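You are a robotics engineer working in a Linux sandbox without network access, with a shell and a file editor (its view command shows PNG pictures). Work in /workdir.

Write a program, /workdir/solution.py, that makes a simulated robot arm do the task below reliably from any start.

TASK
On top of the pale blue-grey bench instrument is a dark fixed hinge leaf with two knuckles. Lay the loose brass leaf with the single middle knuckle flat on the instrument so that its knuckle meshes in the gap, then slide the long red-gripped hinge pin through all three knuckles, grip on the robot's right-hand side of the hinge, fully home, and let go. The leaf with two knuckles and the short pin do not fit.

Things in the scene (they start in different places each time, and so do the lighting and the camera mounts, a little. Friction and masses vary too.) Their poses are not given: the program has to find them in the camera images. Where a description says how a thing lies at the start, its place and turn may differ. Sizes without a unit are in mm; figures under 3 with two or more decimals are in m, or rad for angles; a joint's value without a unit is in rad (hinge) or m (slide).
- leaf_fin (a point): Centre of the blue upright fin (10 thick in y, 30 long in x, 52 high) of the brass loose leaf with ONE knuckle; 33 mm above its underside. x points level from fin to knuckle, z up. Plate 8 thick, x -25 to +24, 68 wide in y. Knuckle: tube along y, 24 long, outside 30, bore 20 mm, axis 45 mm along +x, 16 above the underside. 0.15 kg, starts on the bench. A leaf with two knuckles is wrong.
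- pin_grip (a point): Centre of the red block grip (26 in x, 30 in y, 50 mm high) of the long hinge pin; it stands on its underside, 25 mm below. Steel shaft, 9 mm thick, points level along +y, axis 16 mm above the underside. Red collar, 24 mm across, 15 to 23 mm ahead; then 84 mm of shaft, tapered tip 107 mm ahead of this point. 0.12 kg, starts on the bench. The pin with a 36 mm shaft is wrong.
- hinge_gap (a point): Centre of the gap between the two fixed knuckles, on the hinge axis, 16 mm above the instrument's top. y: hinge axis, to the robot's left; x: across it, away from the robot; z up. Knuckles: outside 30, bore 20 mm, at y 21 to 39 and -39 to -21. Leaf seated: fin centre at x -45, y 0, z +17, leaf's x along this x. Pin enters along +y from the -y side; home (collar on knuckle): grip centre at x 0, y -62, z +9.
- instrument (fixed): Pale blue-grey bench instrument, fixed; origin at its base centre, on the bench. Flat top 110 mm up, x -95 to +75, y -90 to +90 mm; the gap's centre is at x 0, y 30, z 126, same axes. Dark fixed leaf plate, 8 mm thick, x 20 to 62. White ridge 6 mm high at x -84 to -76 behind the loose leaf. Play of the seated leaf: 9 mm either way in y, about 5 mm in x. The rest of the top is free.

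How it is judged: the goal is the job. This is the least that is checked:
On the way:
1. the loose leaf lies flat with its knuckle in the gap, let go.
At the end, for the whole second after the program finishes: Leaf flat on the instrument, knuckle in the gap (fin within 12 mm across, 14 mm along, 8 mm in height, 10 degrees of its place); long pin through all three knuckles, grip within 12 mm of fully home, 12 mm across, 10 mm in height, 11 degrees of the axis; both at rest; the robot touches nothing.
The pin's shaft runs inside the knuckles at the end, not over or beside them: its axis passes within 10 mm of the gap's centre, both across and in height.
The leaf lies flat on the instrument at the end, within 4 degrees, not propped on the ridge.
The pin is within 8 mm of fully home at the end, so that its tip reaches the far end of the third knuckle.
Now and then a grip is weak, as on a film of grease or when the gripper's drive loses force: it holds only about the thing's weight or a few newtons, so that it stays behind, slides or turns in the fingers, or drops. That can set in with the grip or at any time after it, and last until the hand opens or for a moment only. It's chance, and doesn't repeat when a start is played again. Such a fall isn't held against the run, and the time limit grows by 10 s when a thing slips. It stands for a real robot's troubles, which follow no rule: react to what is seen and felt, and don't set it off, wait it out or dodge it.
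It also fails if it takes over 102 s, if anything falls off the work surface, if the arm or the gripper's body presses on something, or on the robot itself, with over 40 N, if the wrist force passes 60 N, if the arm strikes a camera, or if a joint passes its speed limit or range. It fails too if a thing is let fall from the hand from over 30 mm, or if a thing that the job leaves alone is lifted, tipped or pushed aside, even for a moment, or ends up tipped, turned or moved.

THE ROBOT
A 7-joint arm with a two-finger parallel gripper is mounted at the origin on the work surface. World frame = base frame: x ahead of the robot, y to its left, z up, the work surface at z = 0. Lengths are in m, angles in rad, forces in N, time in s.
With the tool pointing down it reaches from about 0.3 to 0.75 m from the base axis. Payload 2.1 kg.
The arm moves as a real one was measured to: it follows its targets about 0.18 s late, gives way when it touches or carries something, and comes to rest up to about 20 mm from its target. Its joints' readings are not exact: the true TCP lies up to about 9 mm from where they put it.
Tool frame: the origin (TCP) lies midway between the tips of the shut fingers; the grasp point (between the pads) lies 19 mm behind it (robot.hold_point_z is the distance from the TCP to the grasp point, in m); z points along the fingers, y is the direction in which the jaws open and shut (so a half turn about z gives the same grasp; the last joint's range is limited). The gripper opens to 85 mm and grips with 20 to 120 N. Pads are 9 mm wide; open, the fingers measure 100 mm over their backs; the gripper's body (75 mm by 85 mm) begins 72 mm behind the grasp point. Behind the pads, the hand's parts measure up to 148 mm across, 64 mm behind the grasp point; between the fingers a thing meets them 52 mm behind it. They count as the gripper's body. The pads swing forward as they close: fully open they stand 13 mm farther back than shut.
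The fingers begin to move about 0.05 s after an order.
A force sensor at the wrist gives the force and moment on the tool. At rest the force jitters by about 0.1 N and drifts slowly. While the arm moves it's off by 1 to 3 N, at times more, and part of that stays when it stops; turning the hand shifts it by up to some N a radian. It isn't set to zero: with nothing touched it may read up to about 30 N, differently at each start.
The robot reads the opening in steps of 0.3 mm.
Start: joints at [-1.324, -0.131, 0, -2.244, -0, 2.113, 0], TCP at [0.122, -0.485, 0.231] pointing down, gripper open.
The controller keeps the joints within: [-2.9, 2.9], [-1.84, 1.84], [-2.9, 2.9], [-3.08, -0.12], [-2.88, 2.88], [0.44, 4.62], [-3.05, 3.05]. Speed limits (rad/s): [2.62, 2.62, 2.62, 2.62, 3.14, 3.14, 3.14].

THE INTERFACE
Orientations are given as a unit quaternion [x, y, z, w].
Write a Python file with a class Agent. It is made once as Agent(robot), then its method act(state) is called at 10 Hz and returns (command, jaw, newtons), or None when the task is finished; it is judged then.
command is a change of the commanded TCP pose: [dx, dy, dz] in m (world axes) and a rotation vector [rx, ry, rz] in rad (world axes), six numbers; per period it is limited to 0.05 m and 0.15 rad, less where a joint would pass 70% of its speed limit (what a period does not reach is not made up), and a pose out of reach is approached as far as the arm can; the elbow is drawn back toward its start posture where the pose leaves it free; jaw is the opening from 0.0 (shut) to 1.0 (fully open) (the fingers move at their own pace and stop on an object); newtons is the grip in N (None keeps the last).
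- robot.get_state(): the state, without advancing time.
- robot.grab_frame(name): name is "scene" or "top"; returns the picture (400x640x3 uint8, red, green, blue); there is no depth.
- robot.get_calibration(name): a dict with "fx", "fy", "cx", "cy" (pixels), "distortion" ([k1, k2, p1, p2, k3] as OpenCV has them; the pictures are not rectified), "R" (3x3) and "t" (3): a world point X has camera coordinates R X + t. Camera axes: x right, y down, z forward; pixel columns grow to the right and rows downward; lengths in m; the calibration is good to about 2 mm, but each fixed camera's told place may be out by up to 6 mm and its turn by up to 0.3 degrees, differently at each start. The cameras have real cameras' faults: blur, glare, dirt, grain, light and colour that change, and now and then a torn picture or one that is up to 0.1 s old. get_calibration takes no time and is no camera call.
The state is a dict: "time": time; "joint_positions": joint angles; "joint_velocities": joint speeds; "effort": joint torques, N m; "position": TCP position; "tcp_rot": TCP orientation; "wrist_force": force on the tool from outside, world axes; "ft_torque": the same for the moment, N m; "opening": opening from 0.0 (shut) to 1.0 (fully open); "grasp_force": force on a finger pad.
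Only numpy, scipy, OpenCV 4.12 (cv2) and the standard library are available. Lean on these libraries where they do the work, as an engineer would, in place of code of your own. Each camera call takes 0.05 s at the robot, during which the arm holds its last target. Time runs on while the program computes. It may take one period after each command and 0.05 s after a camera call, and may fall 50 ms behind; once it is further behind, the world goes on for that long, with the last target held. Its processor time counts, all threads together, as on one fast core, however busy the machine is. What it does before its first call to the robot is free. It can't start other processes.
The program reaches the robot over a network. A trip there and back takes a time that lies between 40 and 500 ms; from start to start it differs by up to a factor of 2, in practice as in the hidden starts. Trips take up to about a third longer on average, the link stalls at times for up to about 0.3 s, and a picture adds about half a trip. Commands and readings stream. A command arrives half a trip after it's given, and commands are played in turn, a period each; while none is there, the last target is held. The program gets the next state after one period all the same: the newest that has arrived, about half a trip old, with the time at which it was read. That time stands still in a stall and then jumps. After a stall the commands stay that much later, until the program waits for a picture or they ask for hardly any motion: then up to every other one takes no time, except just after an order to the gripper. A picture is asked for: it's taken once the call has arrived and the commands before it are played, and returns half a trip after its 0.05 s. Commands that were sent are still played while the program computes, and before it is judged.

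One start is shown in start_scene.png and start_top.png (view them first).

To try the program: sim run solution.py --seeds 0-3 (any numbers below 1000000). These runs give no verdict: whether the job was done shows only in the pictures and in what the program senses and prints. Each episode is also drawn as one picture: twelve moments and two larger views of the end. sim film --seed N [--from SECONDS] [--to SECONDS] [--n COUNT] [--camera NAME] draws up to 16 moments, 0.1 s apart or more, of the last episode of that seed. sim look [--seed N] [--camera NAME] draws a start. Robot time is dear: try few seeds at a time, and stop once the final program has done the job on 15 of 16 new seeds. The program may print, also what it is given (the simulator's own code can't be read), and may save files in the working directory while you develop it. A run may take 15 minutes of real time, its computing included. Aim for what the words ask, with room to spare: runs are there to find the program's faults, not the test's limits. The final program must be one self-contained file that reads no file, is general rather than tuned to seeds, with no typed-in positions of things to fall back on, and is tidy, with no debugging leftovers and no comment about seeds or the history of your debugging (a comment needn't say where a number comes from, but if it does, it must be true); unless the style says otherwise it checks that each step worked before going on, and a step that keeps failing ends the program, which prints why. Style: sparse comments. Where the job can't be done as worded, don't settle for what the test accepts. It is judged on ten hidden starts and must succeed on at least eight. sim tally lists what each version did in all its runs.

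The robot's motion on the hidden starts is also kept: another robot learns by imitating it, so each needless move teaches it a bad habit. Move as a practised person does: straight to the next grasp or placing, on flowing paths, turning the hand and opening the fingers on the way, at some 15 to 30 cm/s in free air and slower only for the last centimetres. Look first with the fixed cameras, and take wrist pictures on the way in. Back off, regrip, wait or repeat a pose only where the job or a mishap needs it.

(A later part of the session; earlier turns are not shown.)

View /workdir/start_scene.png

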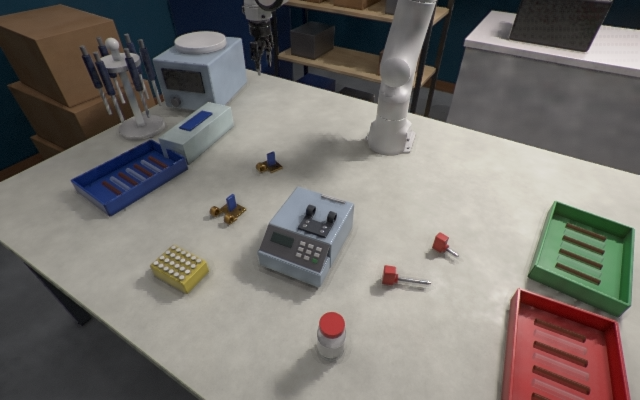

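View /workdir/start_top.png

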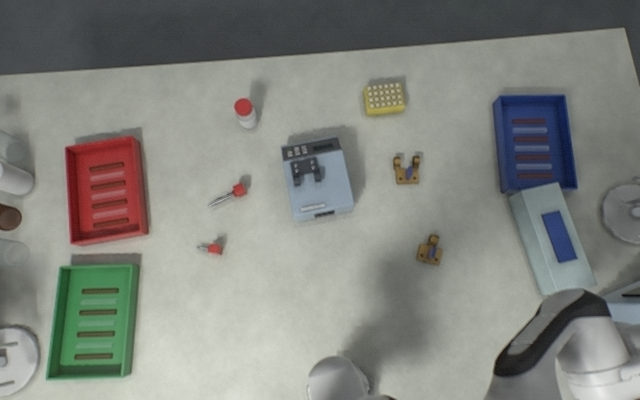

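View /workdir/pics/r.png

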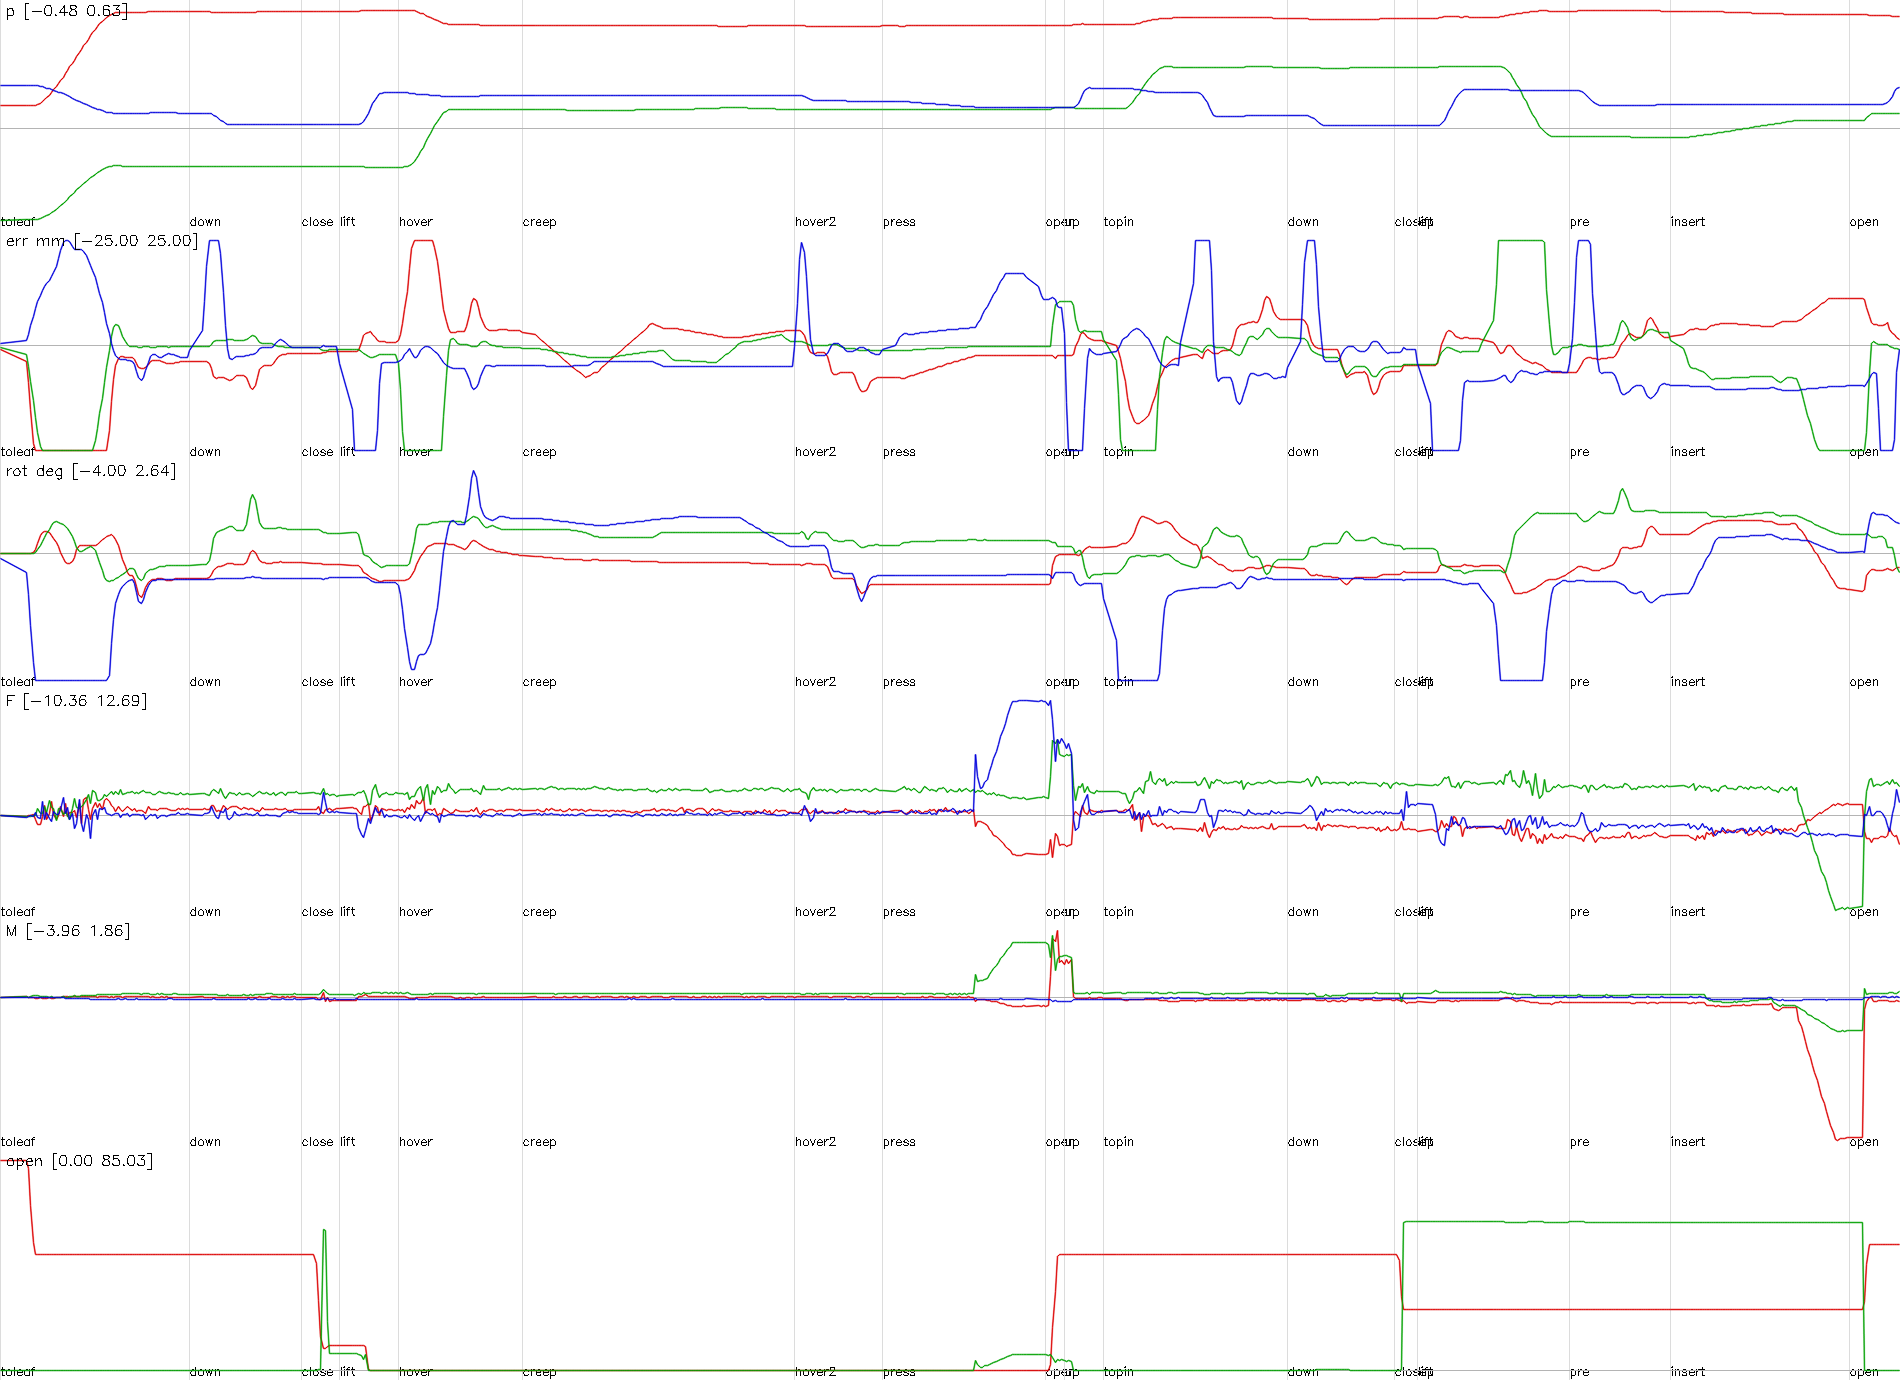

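```bash
cd /workdir/dev; cat > kin.py <<'E'
import numpy as np
DH=[(0,.333,0),(0,0,-1),(0,.316,1),(.0825,0,1),(-.0825,.384,-1),(0,0,1),(.088,0,1)]
def frames(q):
    T=np.eye(4);o=[]
    for (a,d,k),th in zip(DH,q):
        ca,sa=(1,0) if k==0 else (0,k);c,s=np.cos(th),np.sin(th)
        T=T@np.array([[c,-s,0,a],[s*ca,c*ca,-sa,-sa*d],[s*sa,c*sa,ca,ca*d],[0,0,0,1]]);o.append(T)
    return o
def jac(q,p):
    F=frames(q);z=np.array([f[:3,2] for f in F]);o=np.array([f[:3,3] for f in F])
    return np.vstack([np.cross(z,p-o).T,z.T])
E
cat > a2.py <<'E'
from a1 import *
from kin import *
np.set_printoptions(precision=4)
for i in (0,200,600):
    st=log[i][1];print(np.linalg.inv(frames(st['joint_positions'])[-1])@pose(st['position'],Rotation.from_quat(st['tcp_rot']).as_matrix()))
t=np.array([l[1]['time'] for l in log]);q=np.array([l[1]['joint_positions'] for l in log]);E=np.array([l[1]['effort'] for l in log])
marks=[(t[i],log[i][0]) for i in range(len(log)) if i==0 or log[i][0]!=log[i-1][0]]
m=(t>19)&(t<42)
plot([('q%d/E'%(j+1),np.c_[(q[m,j]-np.median(q[m,j])).clip(-.02,.02)*50,(E[m,j]-np.median(E[m,j])).clip(-2,2)]) for j in range(7)],t[m],'../pics/r.png',marks)
print(q[::40])
tiles=[]
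for tag,im,st in pics[1:]:
    row=[]
    for n in('scene','top'):
        u,v=Camera(cal[n]).project(st['position']+[0,0,.02])[0].astype(int)
        row.append(cv2.resize(im[n][v-40:v+40,u-40:u+40,::-1],None,fx=4,fy=4,interpolation=cv2.INTER_CUBIC))
    tiles.append(np.hstack(row))
while len(tiles)%3:tiles.append(0*tiles[0])
cv2.imwrite('../pics/r2.png',np.vstack([np.hstack(tiles[i:i+3]) for i in range(0,len(tiles),3)]))
E
python3 a2.py
```

View /workdir/pics/r.png

View /workdir/pics/r2.png

```text
[[ 1.      0.     -0.      0.    ]
 [-0.      1.     -0.     -0.    ]
 [ 0.      0.      1.      0.2984]
 [ 0.      0.      0.      1.    ]]
[[ 1.     -0.      0.      0.    ]
 [ 0.      1.     -0.     -0.    ]
 [-0.      0.      1.      0.2984]
 [ 0.      0.      0.      1.    ]]
[[ 1.     -0.      0.      0.    ]
 [ 0.      1.     -0.     -0.    ]
 [-0.      0.      1.      0.2984]
 [ 0.      0.      0.      1.    ]]
[[-1.324  -0.1316  0.     -2.2456  0.      2.1126 -0.    ]
 [-0.5246  0.4821  0.233  -1.8431 -0.1312  2.3209 -0.1663]
 [-0.3599  0.5373  0.0523 -1.7999 -0.0362  2.3157 -0.2556]
 [-0.3318  0.6024  0.0204 -1.7974 -0.0172  2.4005 -0.2674]
 [-0.2136  0.2603  0.0558 -1.8772 -0.0108  2.1341 -0.2371]
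 [ 0.1192  0.0913  0.0654 -2.1266 -0.0108  2.219  -0.023 ]
 [ 0.1612  0.0913  0.0201 -2.1242 -0.0108  2.2206 -0.023 ]
 [ 0.1846  0.0913  0.0137 -2.1269 -0.0108  2.2206 -0.0096]
 [ 0.1912  0.0913 -0.0027 -2.1281 -0.0108  2.2209 -0.003 ]
 [ 0.1884  0.1326 -0.0044 -2.1632 -0.0037  2.2965 -0.0251]
 [ 0.1881  0.1951 -0.0044 -2.1635 -0.0033  2.358  -0.0259]
 [ 0.1835  0.0538 -0.0016 -2.0724  0.0161  2.1478 -0.0344]
 [ 0.4348  0.5397  0.0768 -1.7046 -0.0356  2.2453 -0.7125]
 [ 0.4857  0.5721  0.0255 -1.7543 -0.0192  2.3198 -0.7233]
 [ 0.4935  0.6488  0.0161 -1.7332 -0.014   2.3872 -0.7265]
 [ 0.3647  0.3327 -0.0327 -1.7084  0.0047  2.0322 -1.0803]
 [-0.0211  0.377  -0.0493 -1.8647  0.0302  2.226  -1.8678]
 [-0.0399  0.338  -0.0082 -1.9155  0.0211  2.2551 -1.8703]
 [ 0.0628  0.2992  0.0101 -1.975   0.0025  2.2788 -1.7408]]
```

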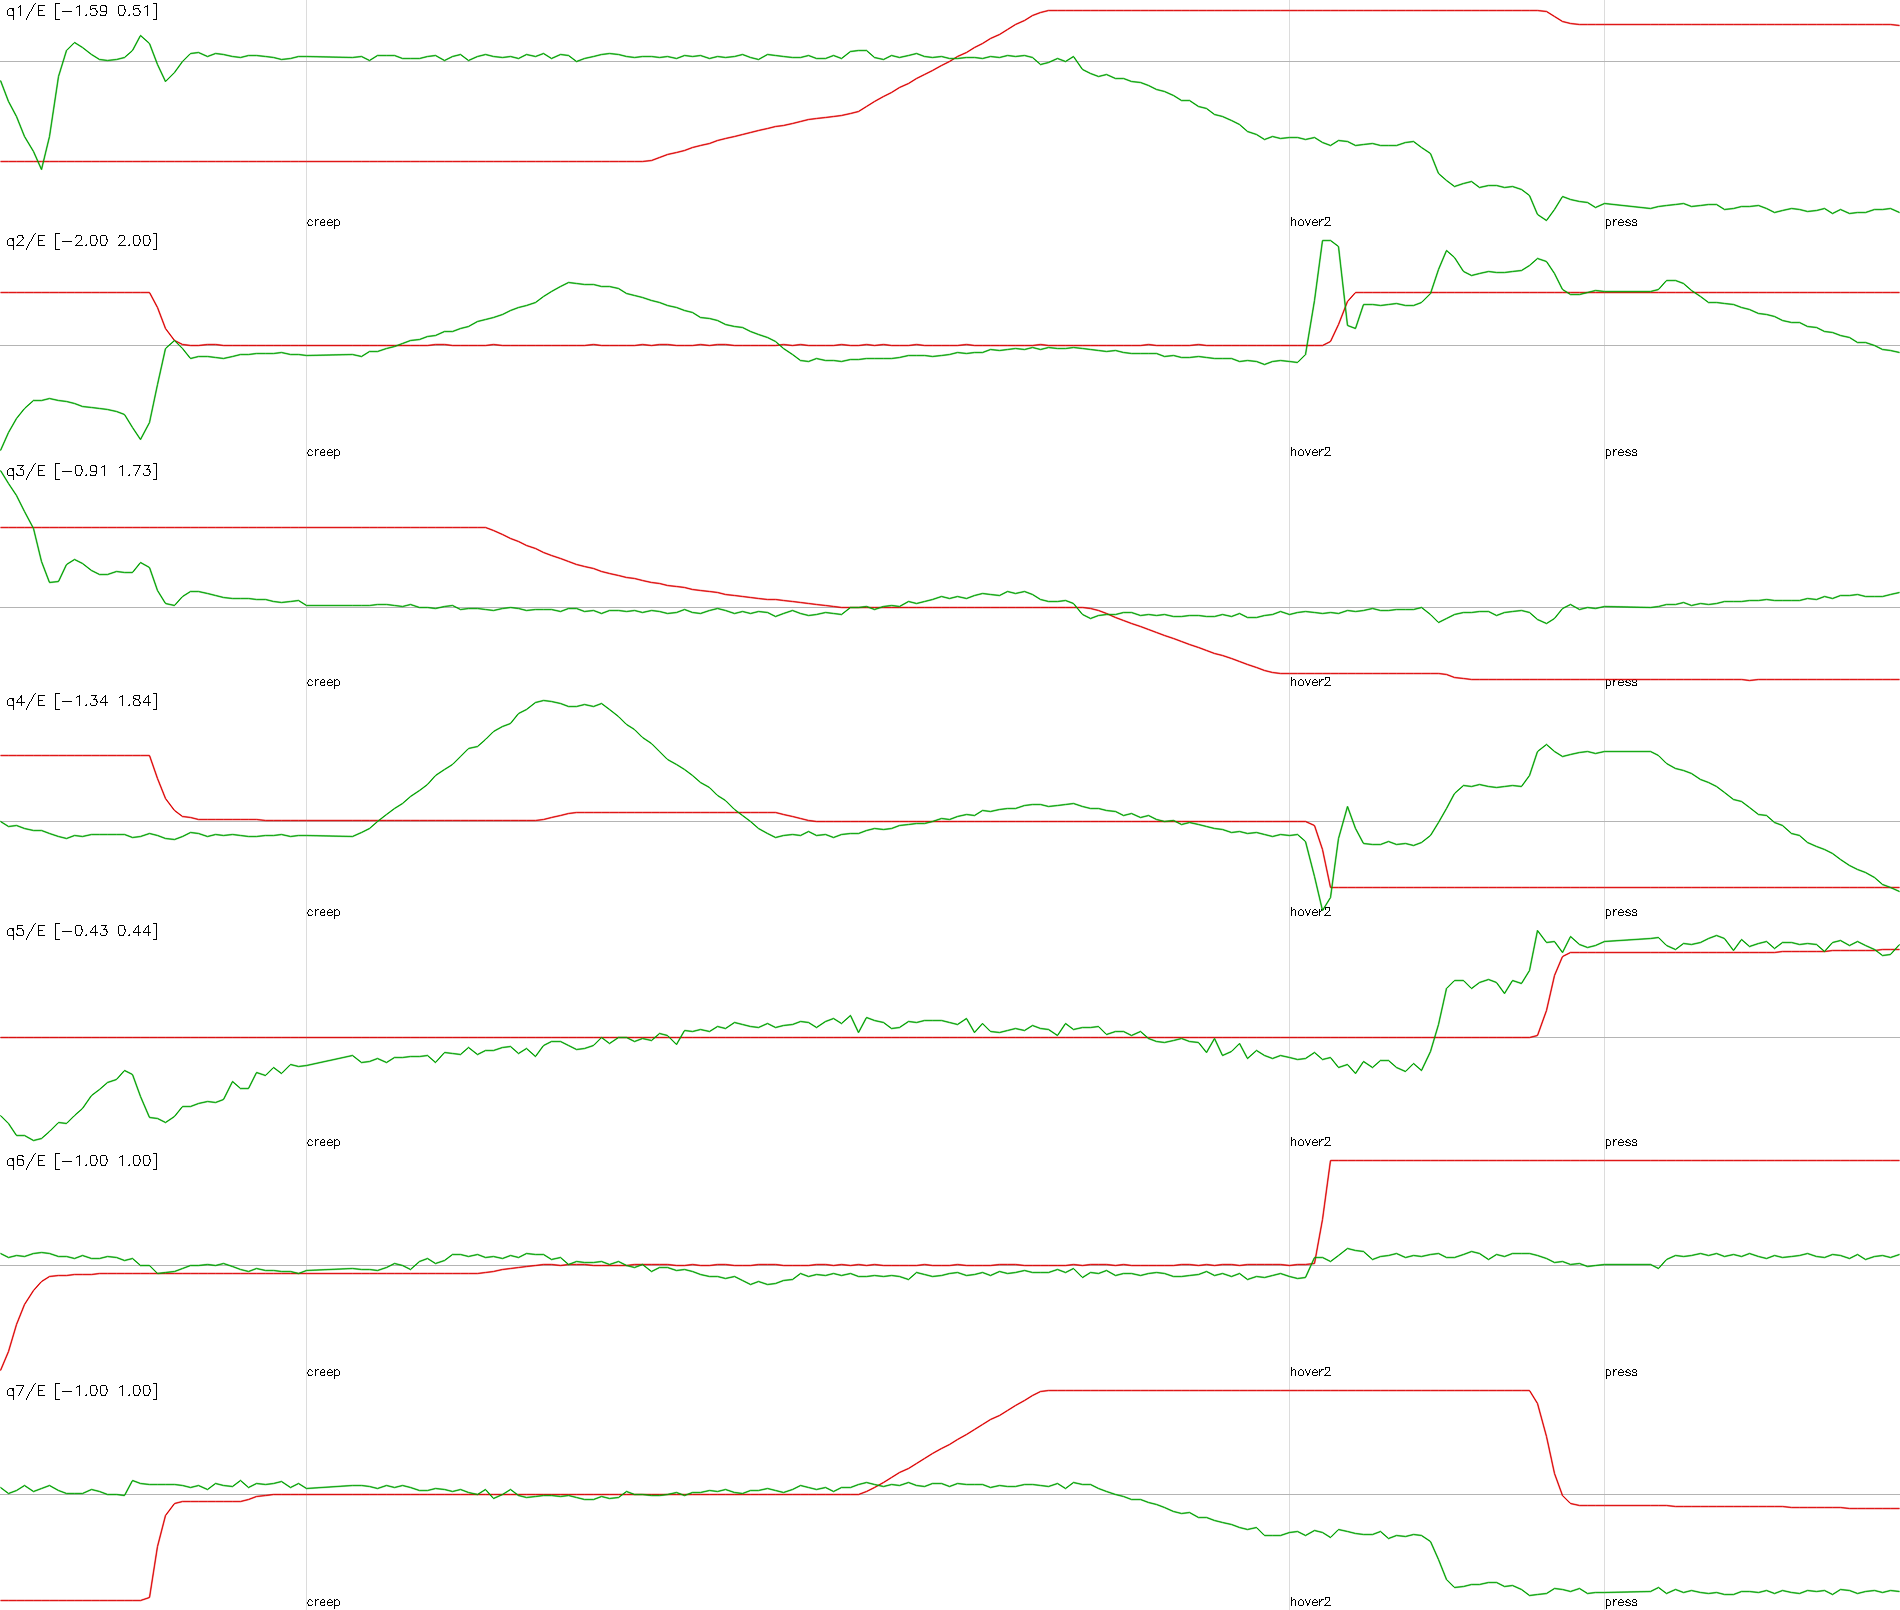

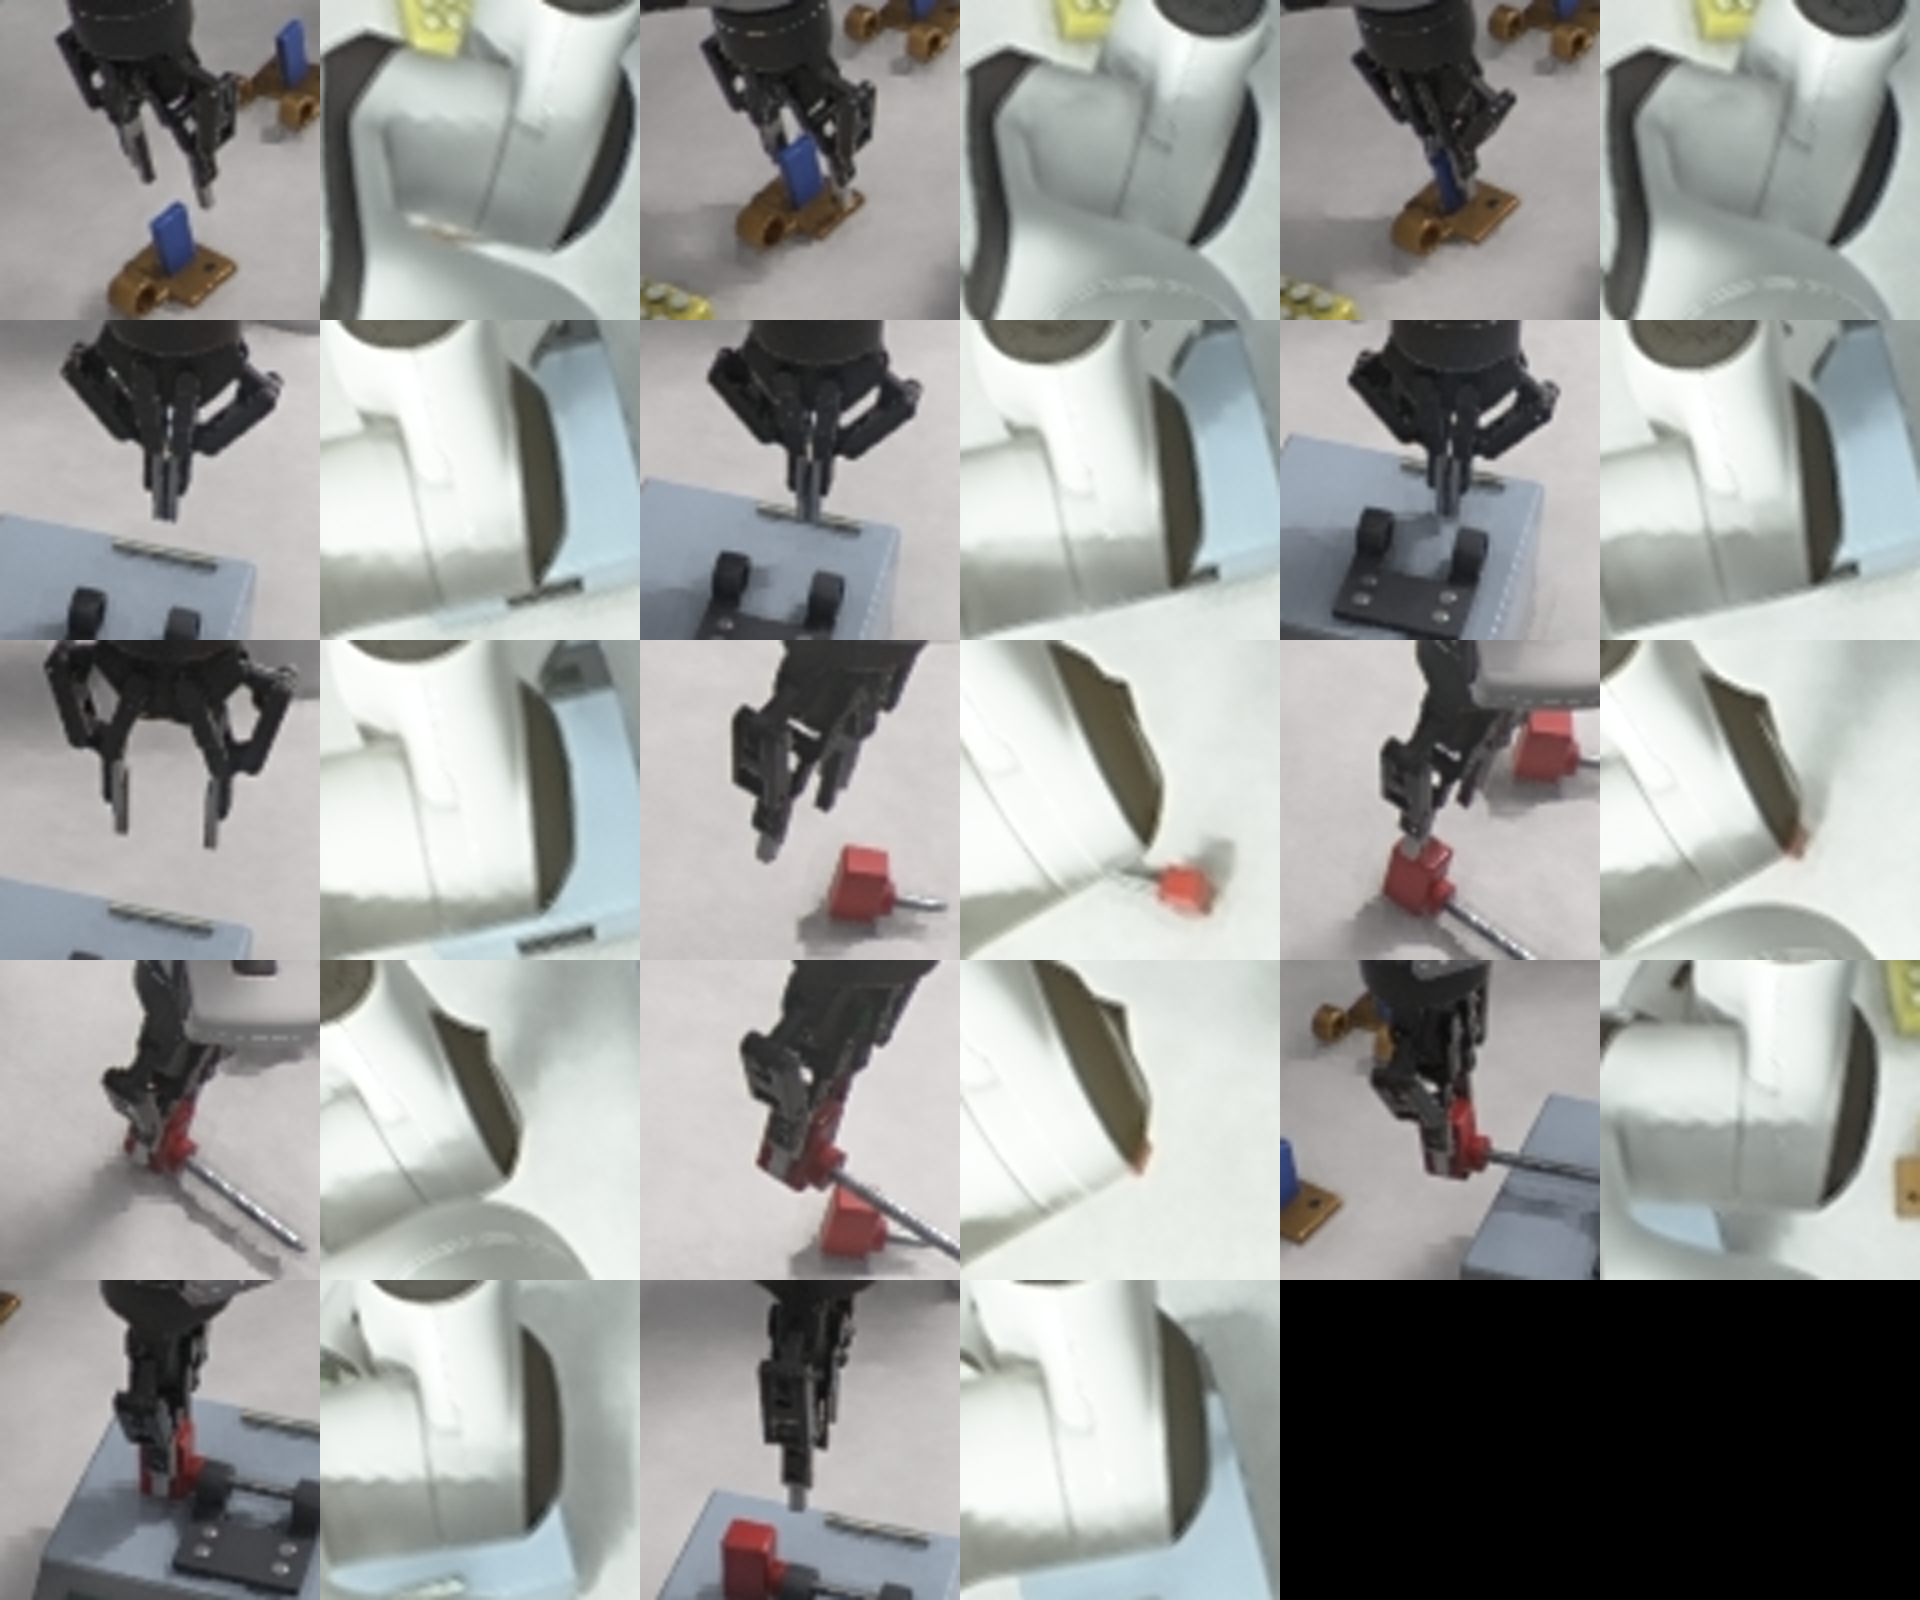

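```bash
cd /workdir/dev; cat > a3.py <<'E'
from a1 import *
from kin import *
np.set_printoptions(precision=2)
S=[l[1] for l in log];n=len(S)
t=np.array([s['time'] for s in S]);q=np.array([s['joint_positions'] for s in S]);E=np.array([s['effort'] for s in S]);qd=np.array([s['joint_velocities'] for s in S])
F=np.array([s['wrist_force'] for s in S]);F-=F[0]
def grav(q):
    Fr=frames(q);z=np.array([f[:3,2] for f in Fr]);o=np.array([f[:3,3] for f in Fr]);cols=[]
    for i,f in enumerate(Fr):
        m=(np.arange(7)<=i)
        cols.append(np.cross(z,f[:3,3]-o)[:,2]*m)
        for a in range(3): cols.append(np.cross(z,f[:3,a])[:,2]*m)
    return np.array(cols).T
G=np.array([grav(x) for x in q]);J=np.array([jac(x,s['position']) for x,s in zip(q,S)])
def err(i,k):
    C=log[k][2];return np.r_[C[:3,3]-S[i]['position'],rotvec(C[:3,:3]@Rotation.from_quat(S[i]['tcp_rot']).as_matrix().T)]
idx=[i for i in range(4,n-1) if np.abs(log[i-1][2]-log[i-4][2]).max()<.0065 and np.abs(qd[i]).max()<.06]
print(len(idx))
Kq=np.array([40,30,50,25,35,25,10.])
for it in range(8):
    A=[];b=[]
    for i in idx:
        e=err(i,i-3);dq=np.linalg.pinv(J[i])@e;nv=np.linalg.svd(J[i])[2][-1]
        u=Kq*nv;u/=np.linalg.norm(u);Pn=np.eye(7)-np.outer(u,u)
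        if it and 0: pass
        lam=0
        A.append(Pn@np.c_[J[i][:3].T@e[:3],J[i][3:].T@e[3:],np.diag(dq),G[i],np.diag(qd[i])]);b.append(Pn@E[i])
    A=np.vstack(A);b=np.concatenate(b);x=np.linalg.lstsq(A,b,rcond=1e-7)[0]
    print(x[:9],np.std(A@x-b),x[-7:]);
    if it==1:break
    Kq=np.maximum(x[2:9],5)
R=E-G@x[9:-7]
for j in range(7):
    for sg in(1,-1):
        m=(sg*qd[:,j]>.004)&(np.abs(qd).max(1)<.15)&(np.linalg.norm(F,axis=1)<5)
        print(j+1,sg,m.sum(),np.percentile(R[m,j],[20,50,80]) if m.sum() else '')
E
python3 a3.py
```

```text
514
[267.09  15.82 142.62  54.05  69.07  23.76  35.99  23.18   9.5 ] 0.1627717479415627 [-18.2  -16.7  -11.28 -11.9   -6.63  -5.91  -2.85]
[266.63  20.64 261.58  53.61  15.65  24.71  38.28  21.93   6.68] 0.1652832778577395 [-45.69 -16.62 -13.54 -12.57  -0.84  -5.79  -0.48]
1 1 272 [0.17 0.29 0.36]
1 -1 43 [-1.35 -1.32 -1.28]
2 1 92 [-0.51 -0.4  -0.18]
2 -1 100 [-3.92 -3.81 -2.66]
3 1 79 [0.86 0.92 1.03]
3 -1 206 [-0.45 -0.25 -0.11]
4 1 48 [1.65 1.85 2.03]
4 -1 113 [-0.17  0.58  0.66]
5 1 77 [0.75 0.78 0.82]
5 -1 17 [-1.13 -0.8  -0.04]
6 1 131 [0.68 0.72 0.93]
6 -1 26 [-0.74 -0.59 -0.47]
7 1 78 [0.43 0.46 0.51]
7 -1 84 [-0.53 -0.51 -0.49]
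```

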